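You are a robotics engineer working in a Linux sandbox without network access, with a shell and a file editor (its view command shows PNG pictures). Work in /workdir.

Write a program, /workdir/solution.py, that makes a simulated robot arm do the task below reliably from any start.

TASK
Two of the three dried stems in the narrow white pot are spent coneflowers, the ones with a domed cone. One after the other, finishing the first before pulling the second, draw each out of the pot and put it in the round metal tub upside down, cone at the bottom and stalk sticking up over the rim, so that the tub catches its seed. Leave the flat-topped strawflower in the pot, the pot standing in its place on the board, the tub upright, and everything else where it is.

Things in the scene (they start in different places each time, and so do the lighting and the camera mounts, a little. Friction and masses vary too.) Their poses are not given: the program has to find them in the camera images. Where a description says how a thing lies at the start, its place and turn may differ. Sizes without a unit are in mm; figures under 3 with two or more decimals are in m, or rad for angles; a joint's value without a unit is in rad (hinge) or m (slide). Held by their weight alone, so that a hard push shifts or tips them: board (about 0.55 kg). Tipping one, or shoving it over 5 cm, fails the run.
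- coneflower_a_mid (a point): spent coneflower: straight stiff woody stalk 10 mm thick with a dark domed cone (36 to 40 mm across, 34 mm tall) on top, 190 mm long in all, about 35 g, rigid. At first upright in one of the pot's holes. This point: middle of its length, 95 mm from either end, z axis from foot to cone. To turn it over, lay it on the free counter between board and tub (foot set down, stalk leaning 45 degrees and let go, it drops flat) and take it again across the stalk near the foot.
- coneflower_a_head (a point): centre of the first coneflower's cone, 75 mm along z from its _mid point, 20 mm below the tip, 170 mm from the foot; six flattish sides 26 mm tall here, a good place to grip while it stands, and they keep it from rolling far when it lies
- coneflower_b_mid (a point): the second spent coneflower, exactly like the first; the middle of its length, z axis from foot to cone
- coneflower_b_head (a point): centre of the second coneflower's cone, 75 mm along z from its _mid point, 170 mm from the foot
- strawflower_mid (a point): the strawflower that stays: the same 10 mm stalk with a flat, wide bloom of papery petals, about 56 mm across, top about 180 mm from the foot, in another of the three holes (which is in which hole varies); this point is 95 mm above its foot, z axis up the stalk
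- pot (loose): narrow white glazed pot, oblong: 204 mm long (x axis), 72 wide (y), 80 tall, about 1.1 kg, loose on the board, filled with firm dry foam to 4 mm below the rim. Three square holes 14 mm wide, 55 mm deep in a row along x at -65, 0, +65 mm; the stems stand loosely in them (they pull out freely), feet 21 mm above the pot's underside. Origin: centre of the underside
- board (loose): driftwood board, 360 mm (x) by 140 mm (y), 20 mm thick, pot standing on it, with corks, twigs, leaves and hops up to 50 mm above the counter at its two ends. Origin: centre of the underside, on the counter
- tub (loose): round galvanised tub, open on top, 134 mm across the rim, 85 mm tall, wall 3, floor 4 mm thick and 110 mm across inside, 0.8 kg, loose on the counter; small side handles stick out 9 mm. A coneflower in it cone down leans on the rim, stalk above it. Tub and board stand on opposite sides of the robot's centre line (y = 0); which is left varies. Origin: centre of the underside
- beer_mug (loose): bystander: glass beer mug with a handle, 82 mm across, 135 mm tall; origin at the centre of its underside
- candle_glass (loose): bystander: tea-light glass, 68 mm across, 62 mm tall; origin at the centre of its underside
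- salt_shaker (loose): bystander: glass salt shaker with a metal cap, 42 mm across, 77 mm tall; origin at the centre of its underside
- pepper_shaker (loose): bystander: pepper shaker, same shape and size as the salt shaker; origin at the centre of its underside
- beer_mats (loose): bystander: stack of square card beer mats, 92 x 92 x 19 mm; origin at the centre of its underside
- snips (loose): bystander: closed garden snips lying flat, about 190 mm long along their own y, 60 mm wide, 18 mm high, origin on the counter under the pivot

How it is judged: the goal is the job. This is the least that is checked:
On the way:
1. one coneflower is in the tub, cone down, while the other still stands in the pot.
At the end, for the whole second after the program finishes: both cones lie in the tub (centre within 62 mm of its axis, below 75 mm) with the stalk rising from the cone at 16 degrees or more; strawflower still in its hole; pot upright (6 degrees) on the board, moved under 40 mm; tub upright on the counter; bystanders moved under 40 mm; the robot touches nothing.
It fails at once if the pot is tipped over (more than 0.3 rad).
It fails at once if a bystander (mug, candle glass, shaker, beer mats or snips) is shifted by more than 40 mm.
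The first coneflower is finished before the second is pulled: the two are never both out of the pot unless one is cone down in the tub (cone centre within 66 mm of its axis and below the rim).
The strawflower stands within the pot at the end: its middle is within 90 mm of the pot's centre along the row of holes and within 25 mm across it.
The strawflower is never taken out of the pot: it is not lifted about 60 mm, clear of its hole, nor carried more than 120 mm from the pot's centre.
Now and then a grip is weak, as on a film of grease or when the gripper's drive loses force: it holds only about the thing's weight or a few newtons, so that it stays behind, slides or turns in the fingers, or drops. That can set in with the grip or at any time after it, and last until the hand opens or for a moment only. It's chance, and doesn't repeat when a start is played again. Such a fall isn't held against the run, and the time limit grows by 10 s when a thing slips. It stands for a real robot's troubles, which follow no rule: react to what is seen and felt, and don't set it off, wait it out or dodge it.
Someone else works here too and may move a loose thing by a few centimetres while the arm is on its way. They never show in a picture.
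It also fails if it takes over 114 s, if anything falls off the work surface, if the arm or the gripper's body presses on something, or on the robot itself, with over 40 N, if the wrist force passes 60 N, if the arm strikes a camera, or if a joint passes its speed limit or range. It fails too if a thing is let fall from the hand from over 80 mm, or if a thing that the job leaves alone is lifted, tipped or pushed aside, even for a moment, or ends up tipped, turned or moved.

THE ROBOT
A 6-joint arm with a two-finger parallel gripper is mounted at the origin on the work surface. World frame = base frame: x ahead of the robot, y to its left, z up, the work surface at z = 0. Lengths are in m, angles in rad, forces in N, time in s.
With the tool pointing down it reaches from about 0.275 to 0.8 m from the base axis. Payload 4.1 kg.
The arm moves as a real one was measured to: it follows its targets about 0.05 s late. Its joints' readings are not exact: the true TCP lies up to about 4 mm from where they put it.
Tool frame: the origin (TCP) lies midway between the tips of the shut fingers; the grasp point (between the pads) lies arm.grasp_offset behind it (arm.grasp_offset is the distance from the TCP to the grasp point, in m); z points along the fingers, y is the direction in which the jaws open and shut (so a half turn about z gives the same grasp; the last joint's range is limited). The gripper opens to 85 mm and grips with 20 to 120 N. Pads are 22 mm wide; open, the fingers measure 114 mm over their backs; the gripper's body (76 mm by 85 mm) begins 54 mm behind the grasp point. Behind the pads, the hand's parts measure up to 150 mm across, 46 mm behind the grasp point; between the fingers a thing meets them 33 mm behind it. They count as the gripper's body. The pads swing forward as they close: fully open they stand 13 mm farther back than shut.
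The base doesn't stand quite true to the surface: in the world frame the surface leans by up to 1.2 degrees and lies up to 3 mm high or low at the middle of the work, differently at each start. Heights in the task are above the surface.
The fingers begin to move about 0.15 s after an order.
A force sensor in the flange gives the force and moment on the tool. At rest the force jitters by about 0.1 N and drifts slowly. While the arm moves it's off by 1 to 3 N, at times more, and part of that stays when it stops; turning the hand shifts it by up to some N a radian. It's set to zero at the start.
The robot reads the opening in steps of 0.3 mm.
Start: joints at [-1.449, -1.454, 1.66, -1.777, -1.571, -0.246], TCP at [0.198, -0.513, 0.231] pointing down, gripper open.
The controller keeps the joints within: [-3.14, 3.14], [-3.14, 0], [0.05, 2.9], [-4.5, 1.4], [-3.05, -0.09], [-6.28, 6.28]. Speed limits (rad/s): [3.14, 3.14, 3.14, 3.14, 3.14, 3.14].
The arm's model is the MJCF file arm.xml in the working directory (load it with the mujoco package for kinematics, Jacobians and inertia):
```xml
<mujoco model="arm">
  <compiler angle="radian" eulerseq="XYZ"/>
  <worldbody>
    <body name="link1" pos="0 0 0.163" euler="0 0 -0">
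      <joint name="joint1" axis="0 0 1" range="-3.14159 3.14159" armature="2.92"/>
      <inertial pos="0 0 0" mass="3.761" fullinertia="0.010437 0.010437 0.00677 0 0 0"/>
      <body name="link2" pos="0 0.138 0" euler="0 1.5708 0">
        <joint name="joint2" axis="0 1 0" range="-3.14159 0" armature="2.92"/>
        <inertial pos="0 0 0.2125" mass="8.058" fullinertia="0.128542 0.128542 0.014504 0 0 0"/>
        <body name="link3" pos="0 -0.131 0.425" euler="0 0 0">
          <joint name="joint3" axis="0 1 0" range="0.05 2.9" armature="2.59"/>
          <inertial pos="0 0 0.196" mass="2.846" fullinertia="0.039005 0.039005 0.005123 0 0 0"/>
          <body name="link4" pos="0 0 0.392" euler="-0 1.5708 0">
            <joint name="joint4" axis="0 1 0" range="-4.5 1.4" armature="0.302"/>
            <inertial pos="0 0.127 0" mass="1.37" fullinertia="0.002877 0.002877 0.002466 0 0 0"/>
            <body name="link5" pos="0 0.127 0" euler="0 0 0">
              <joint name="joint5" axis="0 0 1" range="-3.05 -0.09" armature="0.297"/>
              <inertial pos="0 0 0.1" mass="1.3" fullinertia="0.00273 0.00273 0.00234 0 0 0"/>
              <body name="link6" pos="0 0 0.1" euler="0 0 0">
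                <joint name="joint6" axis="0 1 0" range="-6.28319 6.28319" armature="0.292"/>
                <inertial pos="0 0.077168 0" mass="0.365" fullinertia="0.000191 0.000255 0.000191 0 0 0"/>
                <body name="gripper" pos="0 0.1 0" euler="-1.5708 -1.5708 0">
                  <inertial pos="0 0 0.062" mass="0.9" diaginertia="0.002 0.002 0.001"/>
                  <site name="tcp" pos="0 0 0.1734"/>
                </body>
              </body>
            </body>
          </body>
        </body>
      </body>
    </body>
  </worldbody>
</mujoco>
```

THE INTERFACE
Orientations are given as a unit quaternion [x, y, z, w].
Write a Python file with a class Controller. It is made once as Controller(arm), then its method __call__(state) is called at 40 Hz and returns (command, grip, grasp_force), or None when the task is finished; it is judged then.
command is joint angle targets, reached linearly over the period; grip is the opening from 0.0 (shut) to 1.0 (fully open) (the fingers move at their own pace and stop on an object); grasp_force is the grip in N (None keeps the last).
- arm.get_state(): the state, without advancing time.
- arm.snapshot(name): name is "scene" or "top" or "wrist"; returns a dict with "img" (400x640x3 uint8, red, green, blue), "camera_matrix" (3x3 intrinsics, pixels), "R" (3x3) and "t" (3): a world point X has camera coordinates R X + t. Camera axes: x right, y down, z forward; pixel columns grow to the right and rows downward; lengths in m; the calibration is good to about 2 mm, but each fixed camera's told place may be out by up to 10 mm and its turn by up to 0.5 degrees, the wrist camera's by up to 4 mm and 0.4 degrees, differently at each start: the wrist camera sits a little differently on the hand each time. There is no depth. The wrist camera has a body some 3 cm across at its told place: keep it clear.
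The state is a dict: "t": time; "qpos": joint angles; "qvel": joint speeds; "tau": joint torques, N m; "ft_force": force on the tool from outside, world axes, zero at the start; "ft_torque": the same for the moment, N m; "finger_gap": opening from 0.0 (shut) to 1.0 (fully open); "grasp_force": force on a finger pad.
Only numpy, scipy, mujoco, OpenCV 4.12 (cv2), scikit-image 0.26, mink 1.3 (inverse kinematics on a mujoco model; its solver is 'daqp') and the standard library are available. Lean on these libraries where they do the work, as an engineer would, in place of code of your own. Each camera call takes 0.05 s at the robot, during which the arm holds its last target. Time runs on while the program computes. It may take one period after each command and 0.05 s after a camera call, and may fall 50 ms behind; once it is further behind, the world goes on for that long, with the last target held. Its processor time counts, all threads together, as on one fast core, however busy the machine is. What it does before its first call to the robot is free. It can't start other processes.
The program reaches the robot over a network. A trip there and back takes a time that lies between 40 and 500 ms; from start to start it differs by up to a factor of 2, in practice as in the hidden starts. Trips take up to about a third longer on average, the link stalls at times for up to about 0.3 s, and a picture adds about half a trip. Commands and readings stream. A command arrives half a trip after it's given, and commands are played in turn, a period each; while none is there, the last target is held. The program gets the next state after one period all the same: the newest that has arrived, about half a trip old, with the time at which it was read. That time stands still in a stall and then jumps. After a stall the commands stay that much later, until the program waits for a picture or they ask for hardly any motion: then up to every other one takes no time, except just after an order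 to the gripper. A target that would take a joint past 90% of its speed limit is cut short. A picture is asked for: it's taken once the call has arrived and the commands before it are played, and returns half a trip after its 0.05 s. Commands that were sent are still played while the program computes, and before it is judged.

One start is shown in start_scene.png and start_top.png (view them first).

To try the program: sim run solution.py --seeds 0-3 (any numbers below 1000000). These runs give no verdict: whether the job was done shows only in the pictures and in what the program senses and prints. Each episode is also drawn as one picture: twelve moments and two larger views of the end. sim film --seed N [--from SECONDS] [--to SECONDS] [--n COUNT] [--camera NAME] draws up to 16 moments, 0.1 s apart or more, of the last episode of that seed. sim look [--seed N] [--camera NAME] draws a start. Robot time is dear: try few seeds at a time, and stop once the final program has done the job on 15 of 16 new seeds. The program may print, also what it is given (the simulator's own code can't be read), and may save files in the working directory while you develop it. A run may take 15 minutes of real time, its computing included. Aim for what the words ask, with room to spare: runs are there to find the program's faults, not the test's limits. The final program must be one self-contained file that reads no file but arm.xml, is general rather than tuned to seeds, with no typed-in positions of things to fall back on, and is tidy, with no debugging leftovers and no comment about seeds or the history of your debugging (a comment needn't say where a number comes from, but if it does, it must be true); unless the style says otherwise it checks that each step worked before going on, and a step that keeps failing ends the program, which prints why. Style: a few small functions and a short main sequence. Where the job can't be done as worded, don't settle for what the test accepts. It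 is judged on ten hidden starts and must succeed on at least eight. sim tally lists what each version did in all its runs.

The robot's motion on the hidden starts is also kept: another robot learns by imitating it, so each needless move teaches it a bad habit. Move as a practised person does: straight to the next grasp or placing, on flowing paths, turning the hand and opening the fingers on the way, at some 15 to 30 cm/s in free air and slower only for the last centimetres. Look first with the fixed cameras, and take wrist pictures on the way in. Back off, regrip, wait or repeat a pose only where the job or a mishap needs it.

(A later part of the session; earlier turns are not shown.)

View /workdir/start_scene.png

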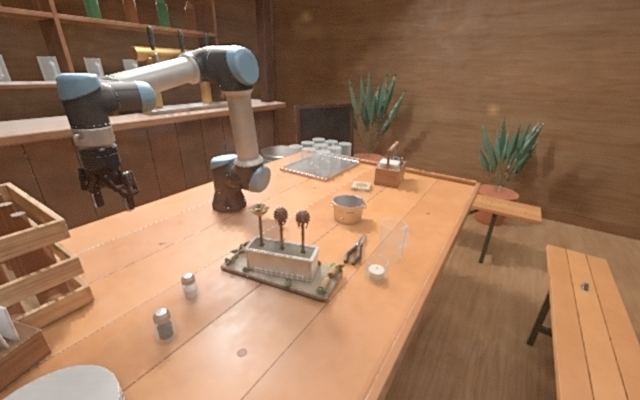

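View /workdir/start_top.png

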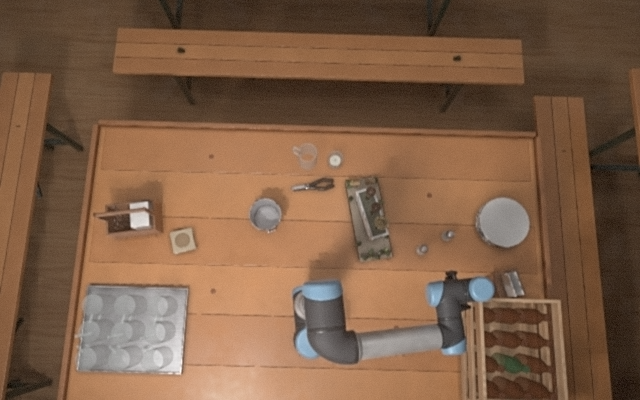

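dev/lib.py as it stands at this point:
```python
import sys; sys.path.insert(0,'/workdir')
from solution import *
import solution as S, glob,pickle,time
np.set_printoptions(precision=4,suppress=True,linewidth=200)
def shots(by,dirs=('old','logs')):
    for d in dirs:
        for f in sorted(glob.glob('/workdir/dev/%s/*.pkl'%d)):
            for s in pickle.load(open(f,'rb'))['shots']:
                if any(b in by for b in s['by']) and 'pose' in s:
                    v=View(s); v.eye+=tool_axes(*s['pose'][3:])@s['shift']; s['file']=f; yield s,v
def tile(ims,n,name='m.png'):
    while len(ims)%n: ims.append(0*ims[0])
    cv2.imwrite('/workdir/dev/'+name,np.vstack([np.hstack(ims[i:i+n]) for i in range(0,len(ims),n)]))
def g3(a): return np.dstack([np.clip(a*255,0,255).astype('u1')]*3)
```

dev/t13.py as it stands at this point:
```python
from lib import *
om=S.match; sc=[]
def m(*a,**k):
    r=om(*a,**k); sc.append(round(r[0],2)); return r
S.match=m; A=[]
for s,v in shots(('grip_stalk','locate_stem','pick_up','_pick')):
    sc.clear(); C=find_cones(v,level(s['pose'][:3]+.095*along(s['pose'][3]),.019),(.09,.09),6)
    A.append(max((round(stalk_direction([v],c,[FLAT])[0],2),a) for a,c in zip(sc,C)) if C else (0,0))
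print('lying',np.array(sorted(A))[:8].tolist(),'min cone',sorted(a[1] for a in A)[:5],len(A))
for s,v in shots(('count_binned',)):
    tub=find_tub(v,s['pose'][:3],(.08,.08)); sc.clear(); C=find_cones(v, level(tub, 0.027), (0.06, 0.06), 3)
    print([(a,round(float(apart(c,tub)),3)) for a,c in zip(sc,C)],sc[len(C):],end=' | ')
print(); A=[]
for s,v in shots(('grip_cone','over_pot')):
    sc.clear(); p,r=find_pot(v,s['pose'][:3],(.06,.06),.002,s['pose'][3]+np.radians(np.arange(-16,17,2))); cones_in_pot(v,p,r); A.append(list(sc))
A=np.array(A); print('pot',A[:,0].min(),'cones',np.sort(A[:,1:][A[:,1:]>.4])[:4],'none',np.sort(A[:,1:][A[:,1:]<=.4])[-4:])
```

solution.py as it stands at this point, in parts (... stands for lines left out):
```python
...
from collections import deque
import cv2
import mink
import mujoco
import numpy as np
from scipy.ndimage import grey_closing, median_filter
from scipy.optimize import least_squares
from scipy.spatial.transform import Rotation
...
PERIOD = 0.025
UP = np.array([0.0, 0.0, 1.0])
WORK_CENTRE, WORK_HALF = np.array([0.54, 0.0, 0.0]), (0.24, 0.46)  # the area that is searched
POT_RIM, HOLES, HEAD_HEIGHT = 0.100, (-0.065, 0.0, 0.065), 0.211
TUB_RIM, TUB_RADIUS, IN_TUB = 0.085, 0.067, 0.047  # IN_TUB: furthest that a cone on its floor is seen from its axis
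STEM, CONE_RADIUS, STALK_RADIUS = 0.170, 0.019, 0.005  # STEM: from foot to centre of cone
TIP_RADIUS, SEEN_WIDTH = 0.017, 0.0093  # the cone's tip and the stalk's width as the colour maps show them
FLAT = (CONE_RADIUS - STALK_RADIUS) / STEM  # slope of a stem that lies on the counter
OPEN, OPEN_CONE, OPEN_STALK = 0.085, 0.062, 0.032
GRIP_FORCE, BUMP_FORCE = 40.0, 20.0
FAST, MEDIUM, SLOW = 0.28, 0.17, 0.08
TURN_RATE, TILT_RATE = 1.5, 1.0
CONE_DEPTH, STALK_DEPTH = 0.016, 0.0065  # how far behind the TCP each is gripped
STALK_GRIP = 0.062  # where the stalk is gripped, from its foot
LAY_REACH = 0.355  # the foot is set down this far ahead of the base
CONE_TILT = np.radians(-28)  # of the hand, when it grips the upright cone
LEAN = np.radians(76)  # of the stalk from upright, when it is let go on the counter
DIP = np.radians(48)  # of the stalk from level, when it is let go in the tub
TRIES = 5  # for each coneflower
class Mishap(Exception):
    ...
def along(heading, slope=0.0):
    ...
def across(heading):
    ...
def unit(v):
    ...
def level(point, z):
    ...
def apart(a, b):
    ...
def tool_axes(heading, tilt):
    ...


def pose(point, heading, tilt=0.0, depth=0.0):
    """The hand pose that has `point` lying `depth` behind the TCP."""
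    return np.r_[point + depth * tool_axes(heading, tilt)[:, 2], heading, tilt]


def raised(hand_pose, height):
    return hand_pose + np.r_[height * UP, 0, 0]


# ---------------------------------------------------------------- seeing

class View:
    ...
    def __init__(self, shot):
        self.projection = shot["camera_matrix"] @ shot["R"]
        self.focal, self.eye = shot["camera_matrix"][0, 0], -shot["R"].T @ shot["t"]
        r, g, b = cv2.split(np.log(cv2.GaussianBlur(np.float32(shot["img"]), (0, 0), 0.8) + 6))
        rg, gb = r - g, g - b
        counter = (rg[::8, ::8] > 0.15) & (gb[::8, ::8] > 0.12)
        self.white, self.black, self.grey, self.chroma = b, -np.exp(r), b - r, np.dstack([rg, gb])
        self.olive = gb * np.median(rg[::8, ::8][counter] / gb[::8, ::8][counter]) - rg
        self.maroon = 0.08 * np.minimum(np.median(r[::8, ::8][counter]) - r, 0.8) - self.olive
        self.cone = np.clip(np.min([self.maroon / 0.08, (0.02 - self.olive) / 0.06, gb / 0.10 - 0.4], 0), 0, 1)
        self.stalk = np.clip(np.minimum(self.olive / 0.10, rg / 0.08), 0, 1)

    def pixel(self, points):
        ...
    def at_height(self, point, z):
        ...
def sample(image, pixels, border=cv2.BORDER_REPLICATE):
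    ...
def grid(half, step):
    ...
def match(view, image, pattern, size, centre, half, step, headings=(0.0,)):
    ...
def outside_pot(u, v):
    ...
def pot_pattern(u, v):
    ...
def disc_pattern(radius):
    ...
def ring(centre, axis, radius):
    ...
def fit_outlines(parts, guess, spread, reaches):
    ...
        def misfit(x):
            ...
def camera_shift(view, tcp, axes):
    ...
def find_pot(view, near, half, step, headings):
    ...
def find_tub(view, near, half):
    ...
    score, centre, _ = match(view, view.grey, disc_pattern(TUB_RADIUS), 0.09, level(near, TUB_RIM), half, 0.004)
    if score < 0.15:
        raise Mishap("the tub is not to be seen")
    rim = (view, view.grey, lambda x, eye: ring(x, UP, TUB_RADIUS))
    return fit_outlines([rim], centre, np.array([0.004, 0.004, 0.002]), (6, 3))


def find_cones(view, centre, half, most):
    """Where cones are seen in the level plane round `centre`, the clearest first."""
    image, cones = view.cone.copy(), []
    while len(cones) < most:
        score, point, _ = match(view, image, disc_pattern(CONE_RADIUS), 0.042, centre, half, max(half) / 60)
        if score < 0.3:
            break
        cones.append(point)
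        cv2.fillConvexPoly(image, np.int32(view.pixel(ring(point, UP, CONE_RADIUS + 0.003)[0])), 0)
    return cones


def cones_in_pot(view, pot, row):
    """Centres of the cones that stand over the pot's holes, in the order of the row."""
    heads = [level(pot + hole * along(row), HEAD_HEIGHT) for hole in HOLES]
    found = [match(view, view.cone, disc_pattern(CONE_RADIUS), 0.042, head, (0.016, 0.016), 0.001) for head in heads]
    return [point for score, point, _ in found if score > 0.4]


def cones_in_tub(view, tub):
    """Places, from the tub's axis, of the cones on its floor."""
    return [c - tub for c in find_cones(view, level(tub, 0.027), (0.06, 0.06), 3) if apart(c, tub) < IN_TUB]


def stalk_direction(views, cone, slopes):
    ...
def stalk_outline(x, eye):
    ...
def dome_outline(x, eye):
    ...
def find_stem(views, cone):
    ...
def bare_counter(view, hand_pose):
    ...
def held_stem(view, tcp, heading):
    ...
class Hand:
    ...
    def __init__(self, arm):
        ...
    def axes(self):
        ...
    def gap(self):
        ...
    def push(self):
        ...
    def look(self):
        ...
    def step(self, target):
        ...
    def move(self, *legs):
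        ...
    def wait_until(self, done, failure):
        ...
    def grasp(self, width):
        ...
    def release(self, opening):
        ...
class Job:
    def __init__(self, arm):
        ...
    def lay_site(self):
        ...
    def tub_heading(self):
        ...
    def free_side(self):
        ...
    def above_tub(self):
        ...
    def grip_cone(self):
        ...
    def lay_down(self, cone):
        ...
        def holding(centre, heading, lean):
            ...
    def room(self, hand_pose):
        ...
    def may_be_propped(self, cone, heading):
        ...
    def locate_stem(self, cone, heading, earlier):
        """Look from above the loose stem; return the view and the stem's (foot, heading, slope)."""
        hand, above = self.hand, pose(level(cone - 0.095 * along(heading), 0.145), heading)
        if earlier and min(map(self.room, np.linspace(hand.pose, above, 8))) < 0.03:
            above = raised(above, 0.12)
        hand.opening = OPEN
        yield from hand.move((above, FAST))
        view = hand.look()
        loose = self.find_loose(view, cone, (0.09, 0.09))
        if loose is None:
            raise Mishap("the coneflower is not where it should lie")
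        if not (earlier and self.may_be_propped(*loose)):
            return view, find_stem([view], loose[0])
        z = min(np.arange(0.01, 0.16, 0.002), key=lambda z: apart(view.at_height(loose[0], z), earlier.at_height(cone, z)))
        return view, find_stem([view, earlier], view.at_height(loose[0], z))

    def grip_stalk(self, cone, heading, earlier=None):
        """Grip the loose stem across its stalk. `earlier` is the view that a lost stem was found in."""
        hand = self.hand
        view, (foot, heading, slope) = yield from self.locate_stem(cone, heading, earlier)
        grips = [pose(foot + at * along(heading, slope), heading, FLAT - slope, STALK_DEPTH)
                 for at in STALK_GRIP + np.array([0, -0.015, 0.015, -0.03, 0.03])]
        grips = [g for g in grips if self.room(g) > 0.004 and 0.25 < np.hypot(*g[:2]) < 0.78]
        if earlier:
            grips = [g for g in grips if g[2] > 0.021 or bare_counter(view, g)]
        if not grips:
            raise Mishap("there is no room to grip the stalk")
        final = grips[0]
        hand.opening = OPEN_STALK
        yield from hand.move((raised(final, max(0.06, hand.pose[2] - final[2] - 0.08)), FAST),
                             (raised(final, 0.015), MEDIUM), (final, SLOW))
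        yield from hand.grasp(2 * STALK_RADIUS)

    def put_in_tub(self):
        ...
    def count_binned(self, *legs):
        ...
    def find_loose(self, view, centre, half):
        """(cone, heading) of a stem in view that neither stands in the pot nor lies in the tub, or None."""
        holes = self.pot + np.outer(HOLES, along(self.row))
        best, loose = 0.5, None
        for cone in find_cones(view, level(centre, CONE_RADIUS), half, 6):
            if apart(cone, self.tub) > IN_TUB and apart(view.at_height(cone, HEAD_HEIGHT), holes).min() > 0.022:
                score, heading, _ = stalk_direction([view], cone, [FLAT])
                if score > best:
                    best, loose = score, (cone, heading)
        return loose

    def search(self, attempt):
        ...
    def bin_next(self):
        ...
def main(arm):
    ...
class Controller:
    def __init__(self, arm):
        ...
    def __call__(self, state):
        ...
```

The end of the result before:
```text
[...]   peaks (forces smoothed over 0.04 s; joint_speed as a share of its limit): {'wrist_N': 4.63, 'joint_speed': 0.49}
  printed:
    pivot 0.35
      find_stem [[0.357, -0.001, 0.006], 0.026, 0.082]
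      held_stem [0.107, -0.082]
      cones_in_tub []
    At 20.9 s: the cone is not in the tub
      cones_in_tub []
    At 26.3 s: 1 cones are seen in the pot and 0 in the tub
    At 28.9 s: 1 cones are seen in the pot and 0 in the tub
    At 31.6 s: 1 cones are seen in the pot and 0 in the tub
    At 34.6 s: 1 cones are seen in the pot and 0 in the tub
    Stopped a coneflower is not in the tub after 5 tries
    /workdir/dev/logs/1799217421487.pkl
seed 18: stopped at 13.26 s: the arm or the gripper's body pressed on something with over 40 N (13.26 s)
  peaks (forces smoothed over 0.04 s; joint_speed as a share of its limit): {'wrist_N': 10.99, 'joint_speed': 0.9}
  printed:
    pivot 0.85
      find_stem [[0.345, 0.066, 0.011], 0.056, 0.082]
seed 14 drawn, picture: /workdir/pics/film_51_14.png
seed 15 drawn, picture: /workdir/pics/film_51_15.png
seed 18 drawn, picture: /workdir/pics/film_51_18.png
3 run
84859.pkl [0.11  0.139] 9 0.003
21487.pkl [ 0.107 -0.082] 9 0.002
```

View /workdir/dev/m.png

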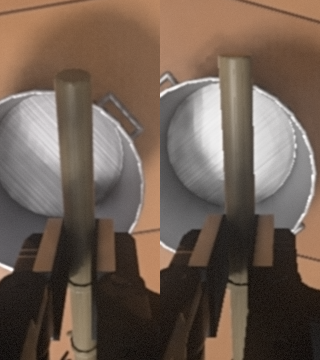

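```bash
cd /workdir/dev; cat > t14.py <<'E'
from lib import *
ims=[]
for s,v in shots(('count_binned',)):
    tub=find_tub(v,s['pose'][:3],(.08,.08)); x,y=np.int32(v.pixel(tub)); sl=np.s_[y-110:y+110,x-110:x+110]
    rg,gb=v.chroma[...,0],v.chroma[...,1]
    ims.append(np.vstack([s['img'][sl][...,::-1],g3(v.cone[sl]),g3((rg[sl]-.05)/.12)]))
tile(ims[-16:],8)
E
python t14.py
```

View /workdir/dev/m.png

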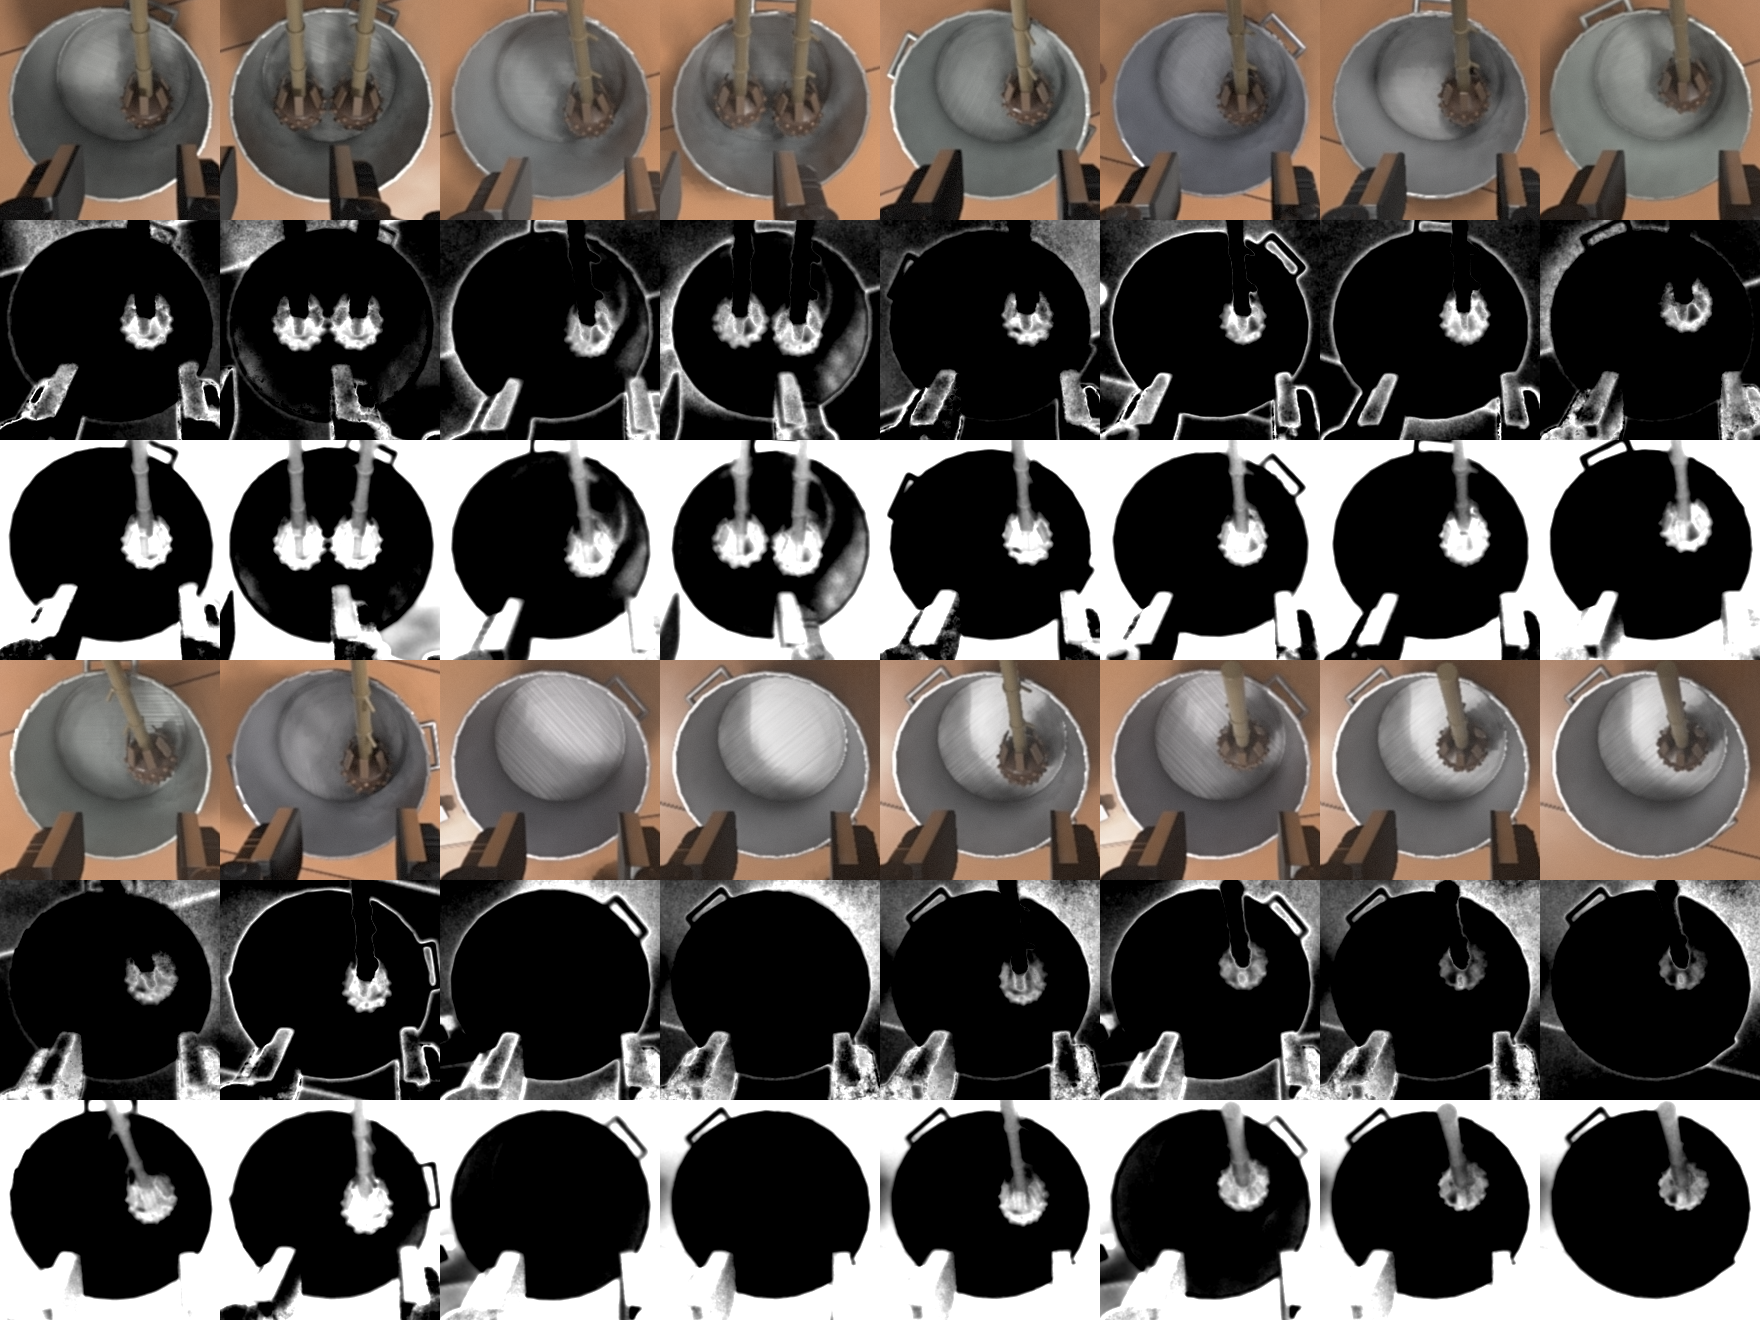

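```bash
cd /workdir; python - <<'E'
s=open('solution.py').read()
def rep(a,b):
    global s
    assert s.count(a)==1,a
    s=s.replace(a,b)
a=s.index("def find_cones("); b=s.index("def cones_in_pot(")
s=s[:a]+'''def painted(view, image, centre, radius, value):
    """A copy of `image` with a level disc set to `value`."""
    return cv2.fillConvexPoly(image.copy(), np.int32(view.pixel(ring(centre, UP, radius)[0])), value)


def find_cones(view, image, centre, half, contrast):
    """Where cone-sized discs stand out by `contrast` in the level plane round `centre`, the clearest first."""
    cones = []
    while len(cones) < 6:
        score, point, _ = match(view, image, disc_pattern(CONE_RADIUS), 0.042, centre, half, max(half) / 60)
        if score < contrast:
            break
        cones.append(point)
        image = painted(view, image, point, CONE_RADIUS + 0.003, 0)
    return cones


'''+s[b:]
rep('''    return [c - tub for c in find_cones(view, level(tub, 0.027), (0.06, 0.06), 3) if apart(c, tub) < IN_TUB]''',
'''    inside = painted(view, 0 * view.brown, tub, TUB_RADIUS - 0.004, 1)
    cones = find_cones(view, inside * view.brown, level(tub, 0.027), (0.06, 0.06), 0.4)
    return [cone - tub for cone in cones if apart(cone, tub) < IN_TUB]''')
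rep("find_cones(view, level(centre, CONE_RADIUS), half, 6)","find_cones(view, view.cone, level(centre, CONE_RADIUS), half, 0.3)")
rep("        self.stalk = np.clip(","        self.brown = np.clip((rg - 0.04) / 0.11, 0, 1)\n        self.stalk = np.clip(")
rep("self.room(g) > 0.004 and 0.25 < np.hypot(*g[:2]) < 0.78]","self.room(g) > 0.004 and in_reach(g)]")
rep("def raised(",'''def in_reach(hand_pose):
    """Whether the wrist is neither too near the base nor too far from it."""
    return 0.26 < np.linalg.norm((hand_pose[:3] - 0.273 * tool_axes(*hand_pose[3:])[:, 2])[:2]) < 0.80


def raised(''')
rep('''        if earlier and min(map(self.room''','''        if not in_reach(above):
            raise Mishap("the coneflower lies out of reach")
        if earlier and min(map(self.room''')
open('solution.py','w').write(s)
E
cd dev; cat > t13.py <<'E'
from lib import *
om=S.match; sc=[]
def m(*a,**k):
    r=om(*a,**k); sc.append(round(r[0],2)); return r
S.match=m
for s,v in shots(('count_binned',)):
    tub=find_tub(v,s['pose'][:3],(.08,.08)); sc.clear(); C=cones_in_tub(v,tub)
    print(sc,[round(float(apart(c,0*c)),3) for c in C],end=' | ')
E
python t13.py; cd ..; cat solution.py
```

```text
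[0.88, 0.27] [0.019] | [0.75, 0.87, 0.39] [0.02, 0.026] | [0.91, 0.48, 0.31] [0.011] | [0.75, 0.87, 0.36] [0.029, 0.012] | [0.92, 0.45, 0.23] [0.027] | [0.8, 0.9, 0.24] [0.03, 0.028] | [0.77, 0.32] [0.031] | [0.77, 0.81, 0.42, 0.29] [0.025, 0.029] | [0.88, 0.41, 0.2] [0.025] | [0.89, 0.26] [0.023] | [0.92, 0.22] [0.024] | [0.86, 0.41, 0.2] [0.023] | [0.82, 0.56, 0.2] [0.028] | [0.92, 0.3] [0.027] | [0.59, 0.12] [] | [0.18] [] | [0.77, 0.21] [0.022] | [0.76, 0.6, 0.24] [0.019] | [0.56, 0.21] [0.019] | [0.55, 0.21] [0.019] | """Put the pot's two coneflowers upside down in the tub, one after the other.

Each is drawn out by its cone, laid on the counter between board and tub, taken
again near its foot and lowered cone first into the tub.

A hand pose is [x, y, z, heading, tilt] of the TCP. The jaws open across the
heading and the wrist camera trails it. Tilt 0 points straight down; a positive
tilt swings the fingers back, against the heading.
"""
from collections import deque

import cv2
import mink
import mujoco
import numpy as np
from scipy.ndimage import grey_closing, median_filter
from scipy.optimize import least_squares
from scipy.spatial.transform import Rotation

cv2.setNumThreads(1)

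PERIOD = 0.025
UP = np.array([0.0, 0.0, 1.0])
WORK_CENTRE, WORK_HALF = np.array([0.54, 0.0, 0.0]), (0.24, 0.46)  # the area that is searched

POT_RIM, HOLES, HEAD_HEIGHT = 0.100, (-0.065, 0.0, 0.065), 0.211
TUB_RIM, TUB_RADIUS, IN_TUB = 0.085, 0.067, 0.047  # IN_TUB: furthest that a cone on its floor is seen from its axis
STEM, CONE_RADIUS, STALK_RADIUS = 0.170, 0.019, 0.005  # STEM: from foot to centre of cone
TIP_RADIUS, SEEN_WIDTH = 0.017, 0.0093  # the cone's tip and the stalk's width as the colour maps show them
FLAT = (CONE_RADIUS - STALK_RADIUS) / STEM  # slope of a stem that lies on the counter

OPEN, OPEN_CONE, OPEN_STALK = 0.085, 0.062, 0.032
GRIP_FORCE, BUMP_FORCE = 40.0, 20.0
FAST, MEDIUM, SLOW = 0.28, 0.17, 0.08
TURN_RATE, TILT_RATE = 1.5, 1.0
CONE_DEPTH, STALK_DEPTH = 0.016, 0.0065  # how far behind the TCP each is gripped
STALK_GRIP = 0.062  # where the stalk is gripped, from its foot
LAY_REACH = 0.355  # the foot is set down this far ahead of the base
CONE_TILT = np.radians(-28)  # of the hand, when it grips the upright cone
LEAN = np.radians(76)  # of the stalk from upright, when it is let go on the counter
DIP = np.radians(48)  # of the stalk from level, when it is let go in the tub
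TRIES = 5  # for each coneflower


class Mishap(Exception):
    """A step did not work."""


def along(heading, slope=0.0):
    return np.stack(np.broadcast_arrays(np.cos(heading) * np.cos(slope), np.sin(heading) * np.cos(slope),
                                        np.sin(slope)), -1)


def across(heading):
    return along(heading + np.pi / 2)


def unit(v):
    return v / np.linalg.norm(v, axis=-1, keepdims=True)


def level(point, z):
    return np.r_[point[:2], z]


def apart(a, b):
    """Distance seen from above."""
    return np.linalg.norm(a[..., :2] - b[..., :2], axis=-1)


def tool_axes(heading, tilt):
    return Rotation.from_euler("ZY", [heading, np.pi + tilt]).as_matrix()


def pose(point, heading, tilt=0.0, depth=0.0):
    """The hand pose that has `point` lying `depth` behind the TCP."""
    return np.r_[point + depth * tool_axes(heading, tilt)[:, 2], heading, tilt]


def in_reach(hand_pose):
    """Whether the wrist is neither too near the base nor too far from it."""
    return 0.26 < np.linalg.norm((hand_pose[:3] - 0.273 * tool_axes(*hand_pose[3:])[:, 2])[:2]) < 0.80


def raised(hand_pose, height):
    return hand_pose + np.r_[height * UP, 0, 0]


# ---------------------------------------------------------------- seeing

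class View:
    """One picture: its geometry, and colour maps that are high on each kind of thing."""

    def __init__(self, shot):
        self.projection = shot["camera_matrix"] @ shot["R"]
        self.focal, self.eye = shot["camera_matrix"][0, 0], -shot["R"].T @ shot["t"]
        r, g, b = cv2.split(np.log(cv2.GaussianBlur(np.float32(shot["img"]), (0, 0), 0.8) + 6))
        rg, gb = r - g, g - b
        counter = (rg[::8, ::8] > 0.15) & (gb[::8, ::8] > 0.12)
        self.white, self.black, self.grey, self.chroma = b, -np.exp(r), b - r, np.dstack([rg, gb])
        self.olive = gb * np.median(rg[::8, ::8][counter] / gb[::8, ::8][counter]) - rg
        self.maroon = 0.08 * np.minimum(np.median(r[::8, ::8][counter]) - r, 0.8) - self.olive
        self.cone = np.clip(np.min([self.maroon / 0.08, (0.02 - self.olive) / 0.06, gb / 0.10 - 0.4], 0), 0, 1)
        self.brown = np.clip((rg - 0.04) / 0.11, 0, 1)
        self.stalk = np.clip(np.minimum(self.olive / 0.10, rg / 0.08), 0, 1)

    def pixel(self, points):
        p = (points - self.eye) @ self.projection.T
        return p[..., :2] / p[..., 2:]

    def at_height(self, point, z):
        """The point at height z on the line of sight through `point`."""
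        return self.eye + (point - self.eye) * (z - self.eye[2]) / (point[2] - self.eye[2])


def sample(image, pixels, border=cv2.BORDER_REPLICATE):
    return cv2.remap(image, np.float32(pixels), None, cv2.INTER_LINEAR, borderMode=border)


def grid(half, step):
    x, y = np.meshgrid(*(step * np.arange(-int(h / step), int(h / step) + 1) for h in half), indexing="ij")
    return np.dstack([x, y, 0 * x])


def match(view, image, pattern, size, centre, half, step, headings=(0.0,)):
    """Best (contrast, point, heading) of a flat +1/-1 pattern in the level plane round `centre`."""
    patch, points = grid((size, size), step), centre + grid(np.add(half, size), step)
    plan, middle = sample(image, view.pixel(points)), len(patch) // 2
    results = []
    for heading in headings:
        t = pattern(patch @ along(heading), patch @ across(heading))
        t = np.float32((t > 0) / (t > 0).sum() - (t < 0) / (t < 0).sum())
        _, score, _, (j, i) = cv2.minMaxLoc(cv2.matchTemplate(plan, t, cv2.TM_CCORR))
        results.append((score, points[i + middle, j + middle], heading))
    return max(results, key=lambda result: result[0])


def outside_pot(u, v):
    return np.maximum(abs(u) - 0.102, abs(v) - 0.036)


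def pot_pattern(u, v):
    out = outside_pot(u, v)
    return 1.0 * (abs(out + 0.004) < 0.004) - (abs(out + 0.016) < 0.004) - (abs(out - 0.008) < 0.004)


def disc_pattern(radius):
    return lambda u, v: 1.0 * (np.hypot(u, v) < radius) - (abs(np.hypot(u, v) - radius - 0.014) < 0.008)


def ring(centre, axis, radius):
    """Points and outward normals of a circle."""
    u = unit(np.cross(axis, [1.0, 0.1, 0.0]))
    angles = np.linspace(0, 2 * np.pi, 48, endpoint=False)[:, None]
    normals = np.cos(angles) * u + np.sin(angles) * np.cross(unit(axis), u)
    return centre + radius * normals, normals


def fit_outlines(parts, guess, spread, reaches):
    """Fit x so that each (view, image, outline) has outline(x, eye) where its image falls off.

    An outline is points and outward normals; edges are sought `reaches` pixels along these.
    """
    x = guess = np.array(guess, float)
    for reach in reaches:
        steps, edges = np.arange(-reach - 1, reach + 1.1, 0.25), []
        for view, image, outline in parts:
            points, normals = outline(x, view.eye)
            p = view.pixel(points)
            n = unit(view.pixel(points + 0.001 * normals) - p)
            profile = sample(image, p[:, None] + n[:, None] * steps[:, None])
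            fall = profile[:, :-8] - profile[:, 8:]
            seen = (fall.max(1) > 0.4 * np.median(fall.max(1))) & np.all((p > 0) & (p < image.shape[::-1]), 1)
            edges.append((view, outline, p + n * steps[4 + fall.argmax(1), None], n * seen[:, None]))

        def misfit(x):
            errors = [((view.pixel(outline(x, view.eye)[0]) - p) * n).sum(1) for view, outline, p, n in edges]
            return np.concatenate(errors + [(x - guess) / spread])

        x = least_squares(misfit, x, loss="soft_l1", f_scale=0.7, x_scale=spread, ftol=1e-3, max_nfev=15).x
    return x


def camera_shift(view, tcp, axes):
    """The wrist camera's true place less its told one, in the tool frame, from the open pads' edges."""
    edges = [([0.0095, 0.0448, -0.0145], [0.0095, 0.0473, -0.0145], [1, 0, 0]),
             ([0.006, 0.0428, -0.013], [-0.006, 0.0428, -0.013], [0, -1, 0]),
             ([-0.011, 0.0428, -0.020], [-0.011, 0.0428, -0.032], [0, -1, 0])]
    points = np.vstack([np.linspace(a, b, 8) * [1, s, 1] for a, b, _ in edges for s in (1, -1)])
    normals = np.vstack([np.tile(n, (8, 1)) * [1, s, 1] for _, _, n in edges for s in (1, -1)])
    pads = (view, view.black, lambda x, eye: (tcp + (points - x) @ axes.T, normals @ axes.T))
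    return fit_outlines([pads], np.zeros(3), np.full(3, 0.004), (18, 8, 3))


def find_pot(view, near, half, step, headings):
    """Centre of the pot's rim and the heading of its row of holes."""
    score, centre, heading = match(view, view.white, pot_pattern, 0.12, level(near, POT_RIM), half, step, headings)
    if score < 0.12:
        raise Mishap("the pot is not to be seen")
    return centre, heading


def find_tub(view, near, half):
    """Centre of the tub's rim."""
    score, centre, _ = match(view, view.grey, disc_pattern(TUB_RADIUS), 0.09, level(near, TUB_RIM), half, 0.004)
    if score < 0.15:
        raise Mishap("the tub is not to be seen")
    rim = (view, view.grey, lambda x, eye: ring(x, UP, TUB_RADIUS))
    return fit_outlines([rim], centre, np.array([0.004, 0.004, 0.002]), (6, 3))


def painted(view, image, centre, radius, value):
    """A copy of `image` with a level disc set to `value`."""
    return cv2.fillConvexPoly(image.copy(), np.int32(view.pixel(ring(centre, UP, radius)[0])), value)


def find_cones(view, image, centre, half, contrast):
    """Where cone-sized discs stand out by `contrast` in the level plane round `centre`, the clearest first."""
    cones = []
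    while len(cones) < 6:
        score, point, _ = match(view, image, disc_pattern(CONE_RADIUS), 0.042, centre, half, max(half) / 60)
        if score < contrast:
            break
        cones.append(point)
        image = painted(view, image, point, CONE_RADIUS + 0.003, 0)
    return cones


def cones_in_pot(view, pot, row):
    """Centres of the cones that stand over the pot's holes, in the order of the row."""
    heads = [level(pot + hole * along(row), HEAD_HEIGHT) for hole in HOLES]
    found = [match(view, view.cone, disc_pattern(CONE_RADIUS), 0.042, head, (0.016, 0.016), 0.001) for head in heads]
    return [point for score, point, _ in found if score > 0.4]


def cones_in_tub(view, tub):
    """Places, from the tub's axis, of the cones on its floor."""
    inside = painted(view, 0 * view.brown, tub, TUB_RADIUS - 0.004, 1)
    cones = find_cones(view, inside * view.brown, level(tub, 0.027), (0.06, 0.06), 0.4)
    return [cone - tub for cone in cones if apart(cone, tub) < IN_TUB]


def stalk_direction(views, cone, slopes):
    """(contrast, heading, slope) of the clearest stalk that leads up to `cone`."""
    headings, slopes = (a.ravel() for a in np.meshgrid(np.radians(np.arange(-135, 225, 1.5)), slopes))
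    distances = np.r_[np.linspace(0.04, STEM - 0.005, 20), STEM + 0.012]
    weights = np.r_[np.full(20, 0.05), -0.3]  # the stalk has to end at its foot
    axes = cone - distances[:, None] * along(headings, slopes)[:, None]
    flank, scores = 0.012 * across(headings)[:, None], 0
    for view in views:
        middle, left, right = (sample(view.stalk, view.pixel(axes + side * flank), cv2.BORDER_CONSTANT)
                               for side in (0, 1, -1))
        scores += (middle - np.maximum(left, right)) @ weights / len(views)
    return scores.max(), headings[scores.argmax()], slopes[scores.argmax()]


def stalk_outline(x, eye):
    """Both sides of the stalk and its end, for x = [foot, heading, slope, stalk radius]."""
    foot, direction = x[:3], along(x[3], x[4])
    side = unit(np.cross(direction, eye - foot))
    axis = foot + np.linspace(0.01, 0.13, 20)[:, None] * direction
    end = foot + np.linspace(-0.002, 0.002, 16)[:, None] * side
    normals = np.repeat([side, -side, -direction], [20, 20, 16], axis=0)
    return np.vstack([axis + x[5] * side, axis - x[5] * side, end]), normals


def dome_outline(x, eye):
    """The cone's rounded tip, for the same x."""
    direction = along(x[3], x[4])
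    centre = x[:3] + (STEM + 0.020 - TIP_RADIUS) * direction
    side = unit(np.cross(direction, eye - centre))
    angles = np.linspace(-1.0, 1.0, 32)[:, None]
    normals = np.cos(angles) * unit(np.cross(eye - centre, side)) + np.sin(angles) * side
    return centre + TIP_RADIUS * normals, normals


def find_stem(views, cone):
    """(foot, heading, slope) of the stem with this cone; its length gives its distance.

    In a single view it is taken to lie flat. Of two views the first is the closer one.
    """
    flat = len(views) == 1
    score, heading, slope = stalk_direction(views, cone, [FLAT] if flat else np.arange(-0.7, 0.9, 0.1))
    if score < 0.25:
        raise Mishap("no stalk is to be seen at the cone")
    parts = [part for v in views for part in ((v, v.olive, stalk_outline), (v, v.maroon, dome_outline))]
    x = fit_outlines(parts, np.r_[cone - STEM * along(heading, slope), heading, slope, STALK_RADIUS],
                     np.array([0.02, 0.02, 0.02, 0.2, 0.001 if flat else 0.2, 0.001]), (9, 14, 5, 3))
    fitted = x[:3] + STEM * along(x[3], x[4])
    if x[2] < -0.008 or np.linalg.norm(fitted - cone) > 0.025:
        raise Mishap("the stem's outline does not fit")
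    if not flat and abs(x[4] - FLAT) < 0.05:
        return find_stem(views[:1], fitted)
    return x[:3], x[3], x[4]


def bare_counter(view, hand_pose):
    """Whether both half-open fingertips would come down on the counter's colour."""
    tips = np.vstack([grid((0.013, 0.007), 0.006) + [0, side * 0.026, 0] for side in (1, -1)])
    colours = sample(view.grey, view.pixel(hand_pose[:3] + tips @ tool_axes(*hand_pose[3:]).T))
    return colours.max() < 0.6 * np.median(view.grey)


def held_stem(view, tcp, heading):
    """(length from grip to cone, droop) of the stem in the upright hand.

    Its foot end shows beside the fingertips, and the stalk's width there gives its distance.
    """
    grip = tcp + STALK_DEPTH * UP
    column = int(view.pixel(grip + 0.02 * UP - 0.03 * along(heading))[0])
    bottom = int(view.pixel(tcp - 0.013 * along(heading))[1])
    strip = np.s_[bottom:0:-1, column - 42:column + 43]
    chroma = cv2.blur(view.chroma[strip], (1, 5))
    edges = np.linalg.norm(chroma[:, 4:] - chroma[:, :-4], axis=-1)
    edged = median_filter(np.minimum(edges[:, :37].max(1), edges[:, 44:].max(1)), 15) > 0.028
    start = np.argmax(edged[:50])
    rows = start + np.argmin(np.r_[edged[start:], False])
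    if rows - start < 12:
        return 0.135, 1.4  # the foot has swung up between the fingers, so the stem hangs
    profile = grey_closing(np.median(view.olive[strip][max(rows - 30, 0):rows - 5], 0), 7)
    width = sum(np.argmax(half < (half[:8].mean() + half.min()) / 2) for half in (profile[42:], profile[41::-1]))
< truncated lines 322-331 >
...es to the arm. Its generators yield commands and are sent states."""

    def __init__(self, arm):
        self.kinematics = mink.Configuration(mujoco.MjModel.from_xml_path("arm.xml"))
        self.task = mink.FrameTask("tcp", "site", position_cost=1.0, orientation_cost=0.3)
        self.arm, self.state = arm, arm.get_state()
        self.kinematics.update(self.state["qpos"])
        tcp = self.kinematics.get_transform_frame_to_world("tcp", "site")
        x_axis = tcp.rotation().as_matrix()[:, 0]
        self.pose = pose(tcp.translation(), np.arctan2(-x_axis[1], -x_axis[0]))
        self.opening, self.held, self.shift = OPEN, None, np.zeros(3)
        self.shift = camera_shift(self.look(), self.pose[:3], self.axes)

    @property
    def axes(self):
        return tool_axes(*self.pose[3:])

    @property
    def gap(self):
        return self.state["finger_gap"] * OPEN

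    @property
    def push(self):
        return np.linalg.norm(self.state["ft_force"] - self.free_force)

    def look(self):
        """Take a wrist picture. The hand is in free air then, so the force is zeroed too."""
        view = View(self.arm.snapshot("wrist"))
        view.eye += self.axes @ self.shift
        self.state = self.arm.get_state()
        self.free_force = self.state["ft_force"]
        return view

    def step(self, target):
        self.pose = target
        self.task.set_target(mink.SE3.from_rotation_and_translation(mink.SO3.from_matrix(self.axes), target[:3]))
        for _ in range(2):
            self.kinematics.integrate_inplace(mink.solve_ik(self.kinematics, [self.task], 1.0, "daqp", 1e-6), 1.0)
        self.state = yield self.kinematics.q, self.opening / OPEN, GRIP_FORCE

    def move(self, *legs):
        """Pass through the (pose, speed) legs with rounded corners; brake on a bump or a loss."""
        path = [self.pose]
        for target, speed in legs:
            change = abs(target - path[-1])
            duration = max(np.linalg.norm(change[:3]) / speed, change[3] / TURN_RATE, change[4] / TILT_RATE)
            path.extend(np.linspace(path[-1], target, max(round(duration / PERIOD), 1) + 1)[1:])
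        weights = np.hanning(18)[1:-1]
        recent = deque([self.pose] * len(weights), len(weights))
        push_limit, trouble = self.push + BUMP_FORCE, None
        for point in path[1:]:
            recent.append(point)
            yield from self.step(np.average(recent, 0, weights))
            if self.push > push_limit:
                trouble = "the hand bumped into something"
            elif self.held and self.gap < 0.5 * self.held:
                trouble = "the coneflower slipped from the fingers"
            if trouble:
                break
        for _ in weights[1:]:
            recent.append(recent[-1])
            yield from self.step(np.average(recent, 0, weights))
        if trouble:
            raise Mishap(trouble)

    def wait_until(self, done, failure):
        for _ in range(int(2.5 / PERIOD)):
            if done():
                return
            yield from self.step(self.pose)
        raise Mishap(failure)

    def grasp(self, width):
        self.opening = 0.0
        yield from self.wait_until(lambda: self.gap < 0.5 * width or self.state["grasp_force"] > 10,
                                   "the grip did not take hold")
        if self.gap < 0.5 * width:
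            raise Mishap("the fingers shut on nothing")
        self.held = width

    def release(self, opening):
        free = min(self.gap + 0.010, opening - 0.003)
        self.opening, self.held = opening, None
        yield from self.wait_until(lambda: self.gap > free, "the fingers did not open")


# ---------------------------------------------------------------- the job

class Job:
    def __init__(self, arm):
        self.hand = Hand(arm)
        top = View(arm.snapshot("top"))
        self.pot, self.row = find_pot(top, WORK_CENTRE, WORK_HALF, 0.004, np.radians(np.arange(-90, 90, 4)))
        self.tub = find_tub(top, WORK_CENTRE, WORK_HALF)
        self.binned = []

    @property
    def lay_site(self):
        return np.array([LAY_REACH, (self.pot[1] + self.tub[1]) / 2, STALK_RADIUS])

    @property
    def tub_heading(self):
        """Turned a little towards the centre line, which spares the arm's reach."""
        return -0.5 * np.arctan2(self.tub[1], self.tub[0])

    @property
    def free_side(self):
        """From the tub's axis to the half of it that the next cone goes in."""
        side = 0.022 * across(self.tub_heading)
        return -side if self.binned and self.binned[0] @ side > 0 else side

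    @property
    def above_tub(self):
        return pose(level(self.tub + self.free_side - 0.025 * along(self.tub_heading), 0.225), self.tub_heading)

    def grip_cone(self):
        """Look into the pot and grip a coneflower by its cone; return the cone's centre."""
        hand, above = self.hand, pose(level(self.pot, 0.295), self.row)
        hand.opening = OPEN
        rise = hand.pose + 0.35 * (above - hand.pose)
        rise[2] = max(rise[2], 0.285)
        yield from hand.move((rise, FAST), (above, FAST))
        view = hand.look()
        self.pot, self.row = find_pot(view, self.pot, (0.06, 0.06), 0.002, self.row + np.radians(np.arange(-16, 17, 2)))
        cones = cones_in_pot(view, self.pot, self.row)
        if len(cones) + len(self.binned) != 2:
            raise Mishap(f"{len(cones)} cones are seen in the pot and {len(self.binned)} in the tub")
        final = pose(cones[0], self.row, CONE_TILT, CONE_DEPTH)
        hand.opening = OPEN_CONE
        yield from hand.move((raised(final, 0.07), FAST), (raised(final, 0.02), MEDIUM), (final, SLOW))
        yield from hand.grasp(2 * CONE_RADIUS)
        return cones[0]

    def lay_down(self, cone):
        """Draw the stem out, set its foot on the counter, lean it over and let go; return (cone, heading).

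        The cone ends on an arc about the foot, which also suits a stem that hangs loosely in the fingers.
        """
        def holding(centre, heading, lean):
            return pose(centre, heading, lean + CONE_TILT, CONE_DEPTH)

        hand, foot, out = self.hand, self.lay_site, cone + 0.095 * UP
        aside = 0.06 * across(self.row) * np.sign((foot - cone) @ across(self.row))
        arc = [(holding(foot + STEM * along(0, np.pi / 2 - lean), 0, lean + extra), speed)
               for lean, extra, speed in zip(np.linspace(0.45, LEAN, 5), (0.2, 0.1, 0.04, 0, 0), [FAST] * 3 + [MEDIUM] * 2)]
        yield from hand.move((raised(hand.pose, 0.03), MEDIUM), (holding(out, self.row, 0), FAST),
                             (holding(out + aside, self.row, 0.1), FAST),
                             (holding(foot + 0.185 * along(0, 1.4), 0, 0.55), FAST), *arc)
        yield from hand.release(OPEN_CONE)
        return foot + STEM * along(0, FLAT), 0.0

    def room(self, hand_pose):
        """How far the half-open hand and its camera stay from the pot, its stems and the tub."""
        corners = [(x * a, y * b, z) for a in (1, -1) for b in (1, 0, -1) for x, y, z in (
            (0.011, 0.031, 0.0), (0.018, 0.045, -0.035), (0.020, 0.070, -0.062), (0.038, 0.045, -0.075))]
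        points = hand_pose[:3] + np.array(corners + [(0.09, 0.01, -0.125)]) @ tool_axes(*hand_pose[3:]).T
        u, v, z = (points - self.pot) @ along(self.row), (points - self.pot) @ across(self.row), points[:, 2]
        return min(np.maximum(outside_pot(u, v), z - POT_RIM).min(),
                   np.maximum(outside_pot(u, v) + 0.008, z - HEAD_HEIGHT - 0.02).min(),
                   np.maximum(apart(points, self.tub) - TUB_RADIUS, z - TUB_RIM).min())

    def may_be_propped(self, cone, heading):
        """Whether a stem that lies so comes near enough to the board or the tub to rest on it."""
        points = np.linspace(cone, cone - STEM * along(heading), 8)
        u, v = (points - self.pot) @ along(self.row), (points - self.pot) @ across(self.row)
        return np.any((abs(u) < 0.22) & (abs(v) < 0.085) | (apart(points, self.tub) < TUB_RADIUS + 0.01))

    def locate_stem(self, cone, heading, earlier):
        """Look from above the loose stem; return the view and the stem's (foot, heading, slope)."""
        hand, above = self.hand, pose(level(cone - 0.095 * along(heading), 0.145), heading)
        if not in_reach(above):
            raise Mishap("the coneflower lies out of reach")
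        if earlier and min(map(self.room, np.linspace(hand.pose, above, 8))) < 0.03:
            above = raised(above, 0.12)
        hand.opening = OPEN
        yield from hand.move((above, FAST))
        view = hand.look()
        loose = self.find_loose(view, cone, (0.09, 0.09))
        if loose is None:
            raise Mishap("the coneflower is not where it should lie")
        if not (earlier and self.may_be_propped(*loose)):
            return view, find_stem([view], loose[0])
        z = min(np.arange(0.01, 0.16, 0.002), key=lambda z: apart(view.at_height(loose[0], z), earlier.at_height(cone, z)))
        return view, find_stem([view, earlier], view.at_height(loose[0], z))

    def grip_stalk(self, cone, heading, earlier=None):
        """Grip the loose stem across its stalk. `earlier` is the view that a lost stem was found in."""
        hand = self.hand
        view, (foot, heading, slope) = yield from self.locate_stem(cone, heading, earlier)
        grips = [pose(foot + at * along(heading, slope), heading, FLAT - slope, STALK_DEPTH)
                 for at in STALK_GRIP + np.array([0, -0.015, 0.015, -0.03, 0.03])]
        grips = [g for g in grips if self.room(g) > 0.004 and in_reach(g)]
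        if earlier:
            grips = [g for g in grips if g[2] > 0.021 or bare_counter(view, g)]
        if not grips:
            raise Mishap("there is no room to grip the stalk")
        final = grips[0]
        hand.opening = OPEN_STALK
        yield from hand.move((raised(final, max(0.06, hand.pose[2] - final[2] - 0.08)), FAST),
                             (raised(final, 0.015), MEDIUM), (final, SLOW))
        yield from hand.grasp(2 * STALK_RADIUS)

    def put_in_tub(self):
        """Carry the stem over the tub, see how it sits in the fingers, and set it in cone down."""
        hand, above, heading = self.hand, self.above_tub, self.tub_heading
        if abs(above[3] - hand.pose[3]) > 1.0 or self.room(hand.pose) < 0.04:
            lift = raised(hand.pose, 0.27 - hand.pose[2])
        else:
            lift = raised(hand.pose, 0.06)
        rise = lift + 0.35 * (above - lift)
        rise[2] = max(lift[2], 0.19)
        yield from hand.move((raised(hand.pose, 0.02), MEDIUM), (lift, FAST), (rise, FAST), (above, FAST))
        view = hand.look()
        self.tub = find_tub(view, self.tub, (0.06, 0.06))
        length, droop = held_stem(view, hand.pose[:3], heading)
        dip = max(DIP, droop)
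        cone = self.tub + self.free_side + 0.016 * along(heading) - 0.047 * UP
        point = cone - length * along(heading, -dip)
        final = pose(level(point, max(point[2], self.tub[2] + 0.022)), heading, dip - droop, STALK_DEPTH)
        yield from hand.move((raised(final, 0.07) - [0, 0, 0, 0, 0.1], FAST), (raised(final, 0.02), MEDIUM), (final, SLOW))
        yield from hand.release(OPEN_STALK)
        before = len(self.binned)
        yield from self.count_binned((pose(final[:3], heading, final[4], -0.035), MEDIUM))
        if len(self.binned) <= before:
            raise Mishap("the cone is not in the tub")

    def count_binned(self, *legs):
        yield from self.hand.move(*legs, (self.above_tub, FAST))
        view = self.hand.look()
        self.tub = find_tub(view, self.tub, (0.06, 0.06))
        self.binned = cones_in_tub(view, self.tub)

    def find_loose(self, view, centre, half):
        """(cone, heading) of a stem in view that neither stands in the pot nor lies in the tub, or None."""
        holes = self.pot + np.outer(HOLES, along(self.row))
        best, loose = 0.5, None
        for cone in find_cones(view, view.cone, level(centre, CONE_RADIUS), half, 0.3):
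            if apart(cone, self.tub) > IN_TUB and apart(view.at_height(cone, HEAD_HEIGHT), holes).min() > 0.022:
                score, heading, _ = stalk_direction([view], cone, [FLAT])
                if score > best:
                    best, loose = score, (cone, heading)
        return loose

    def search(self, attempt):
        """After a mishap, let go and look round, from higher each time.

        Returns (cone, heading, view) of a loose stem, or None if there is none.
        """
        hand = self.hand
        if hand.held and hand.gap > 0.5 * hand.held and hand.pose[2] > 0.2:
            raise Mishap("the coneflower is still held, too high to let go")
        hand.held = None
        if hand.push > 0.5 * BUMP_FORCE:
            yield from hand.move((raised(hand.pose, 0.01), SLOW))
        yield from hand.release(max(hand.opening, OPEN_STALK if hand.gap < 0.02 else OPEN_CONE))
        if self.room(hand.pose) > 0.03:
            hand.opening = OPEN
        height = np.clip(hand.pose[2], 0.22, 0.29) + 0.04 * attempt
        above = pose(level(0.6 * hand.pose[:3] + 0.4 * (self.lay_site + 0.1 * along(0)), height), 0.0)
        yield from hand.move((raised(hand.pose, max(0.24 - hand.pose[2], 0)), FAST), (above, FAST))
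        view = hand.look()
        loose = self.find_loose(view, above[:3] + 0.06 * along(0), (0.6 * height, 0.9 * height))
        if loose:
            return *loose, view
        if apart(above, self.tub) < apart(above, self.pot):
            yield from self.count_binned()
        return None

    def bin_next(self):
        """Get one more coneflower into the tub, going on from wherever a mishap leaves it."""
        before = len(self.binned)
        for attempt in range(TRIES):
            try:
                loose = (yield from self.search(attempt)) if attempt else None
                if len(self.binned) > before:
                    return
                if loose is None:
                    cone = yield from self.grip_cone()
                    loose = yield from self.lay_down(cone)
                yield from self.grip_stalk(*loose)
                yield from self.put_in_tub()
                return
            except Mishap as why:
                print(f"At {self.hand.state['t']:.1f} s: {why}")
        raise Mishap(f"a coneflower is not in the tub after {TRIES} tries")


def main(arm):
    try:
        job = Job(arm)
        while len(job.binned) < 2:
            yield from job.bin_next()
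        print("Both coneflowers are seen cone down in the tub")
    except Mishap as why:
        print("Stopped:", why)


class Controller:
    def __init__(self, arm):
        self.steps, self.started = main(arm), False

    def __call__(self, state):
        message, self.started = state if self.started else None, True
        try:
            return self.steps.send(message)
        except StopIteration:
            return None
```

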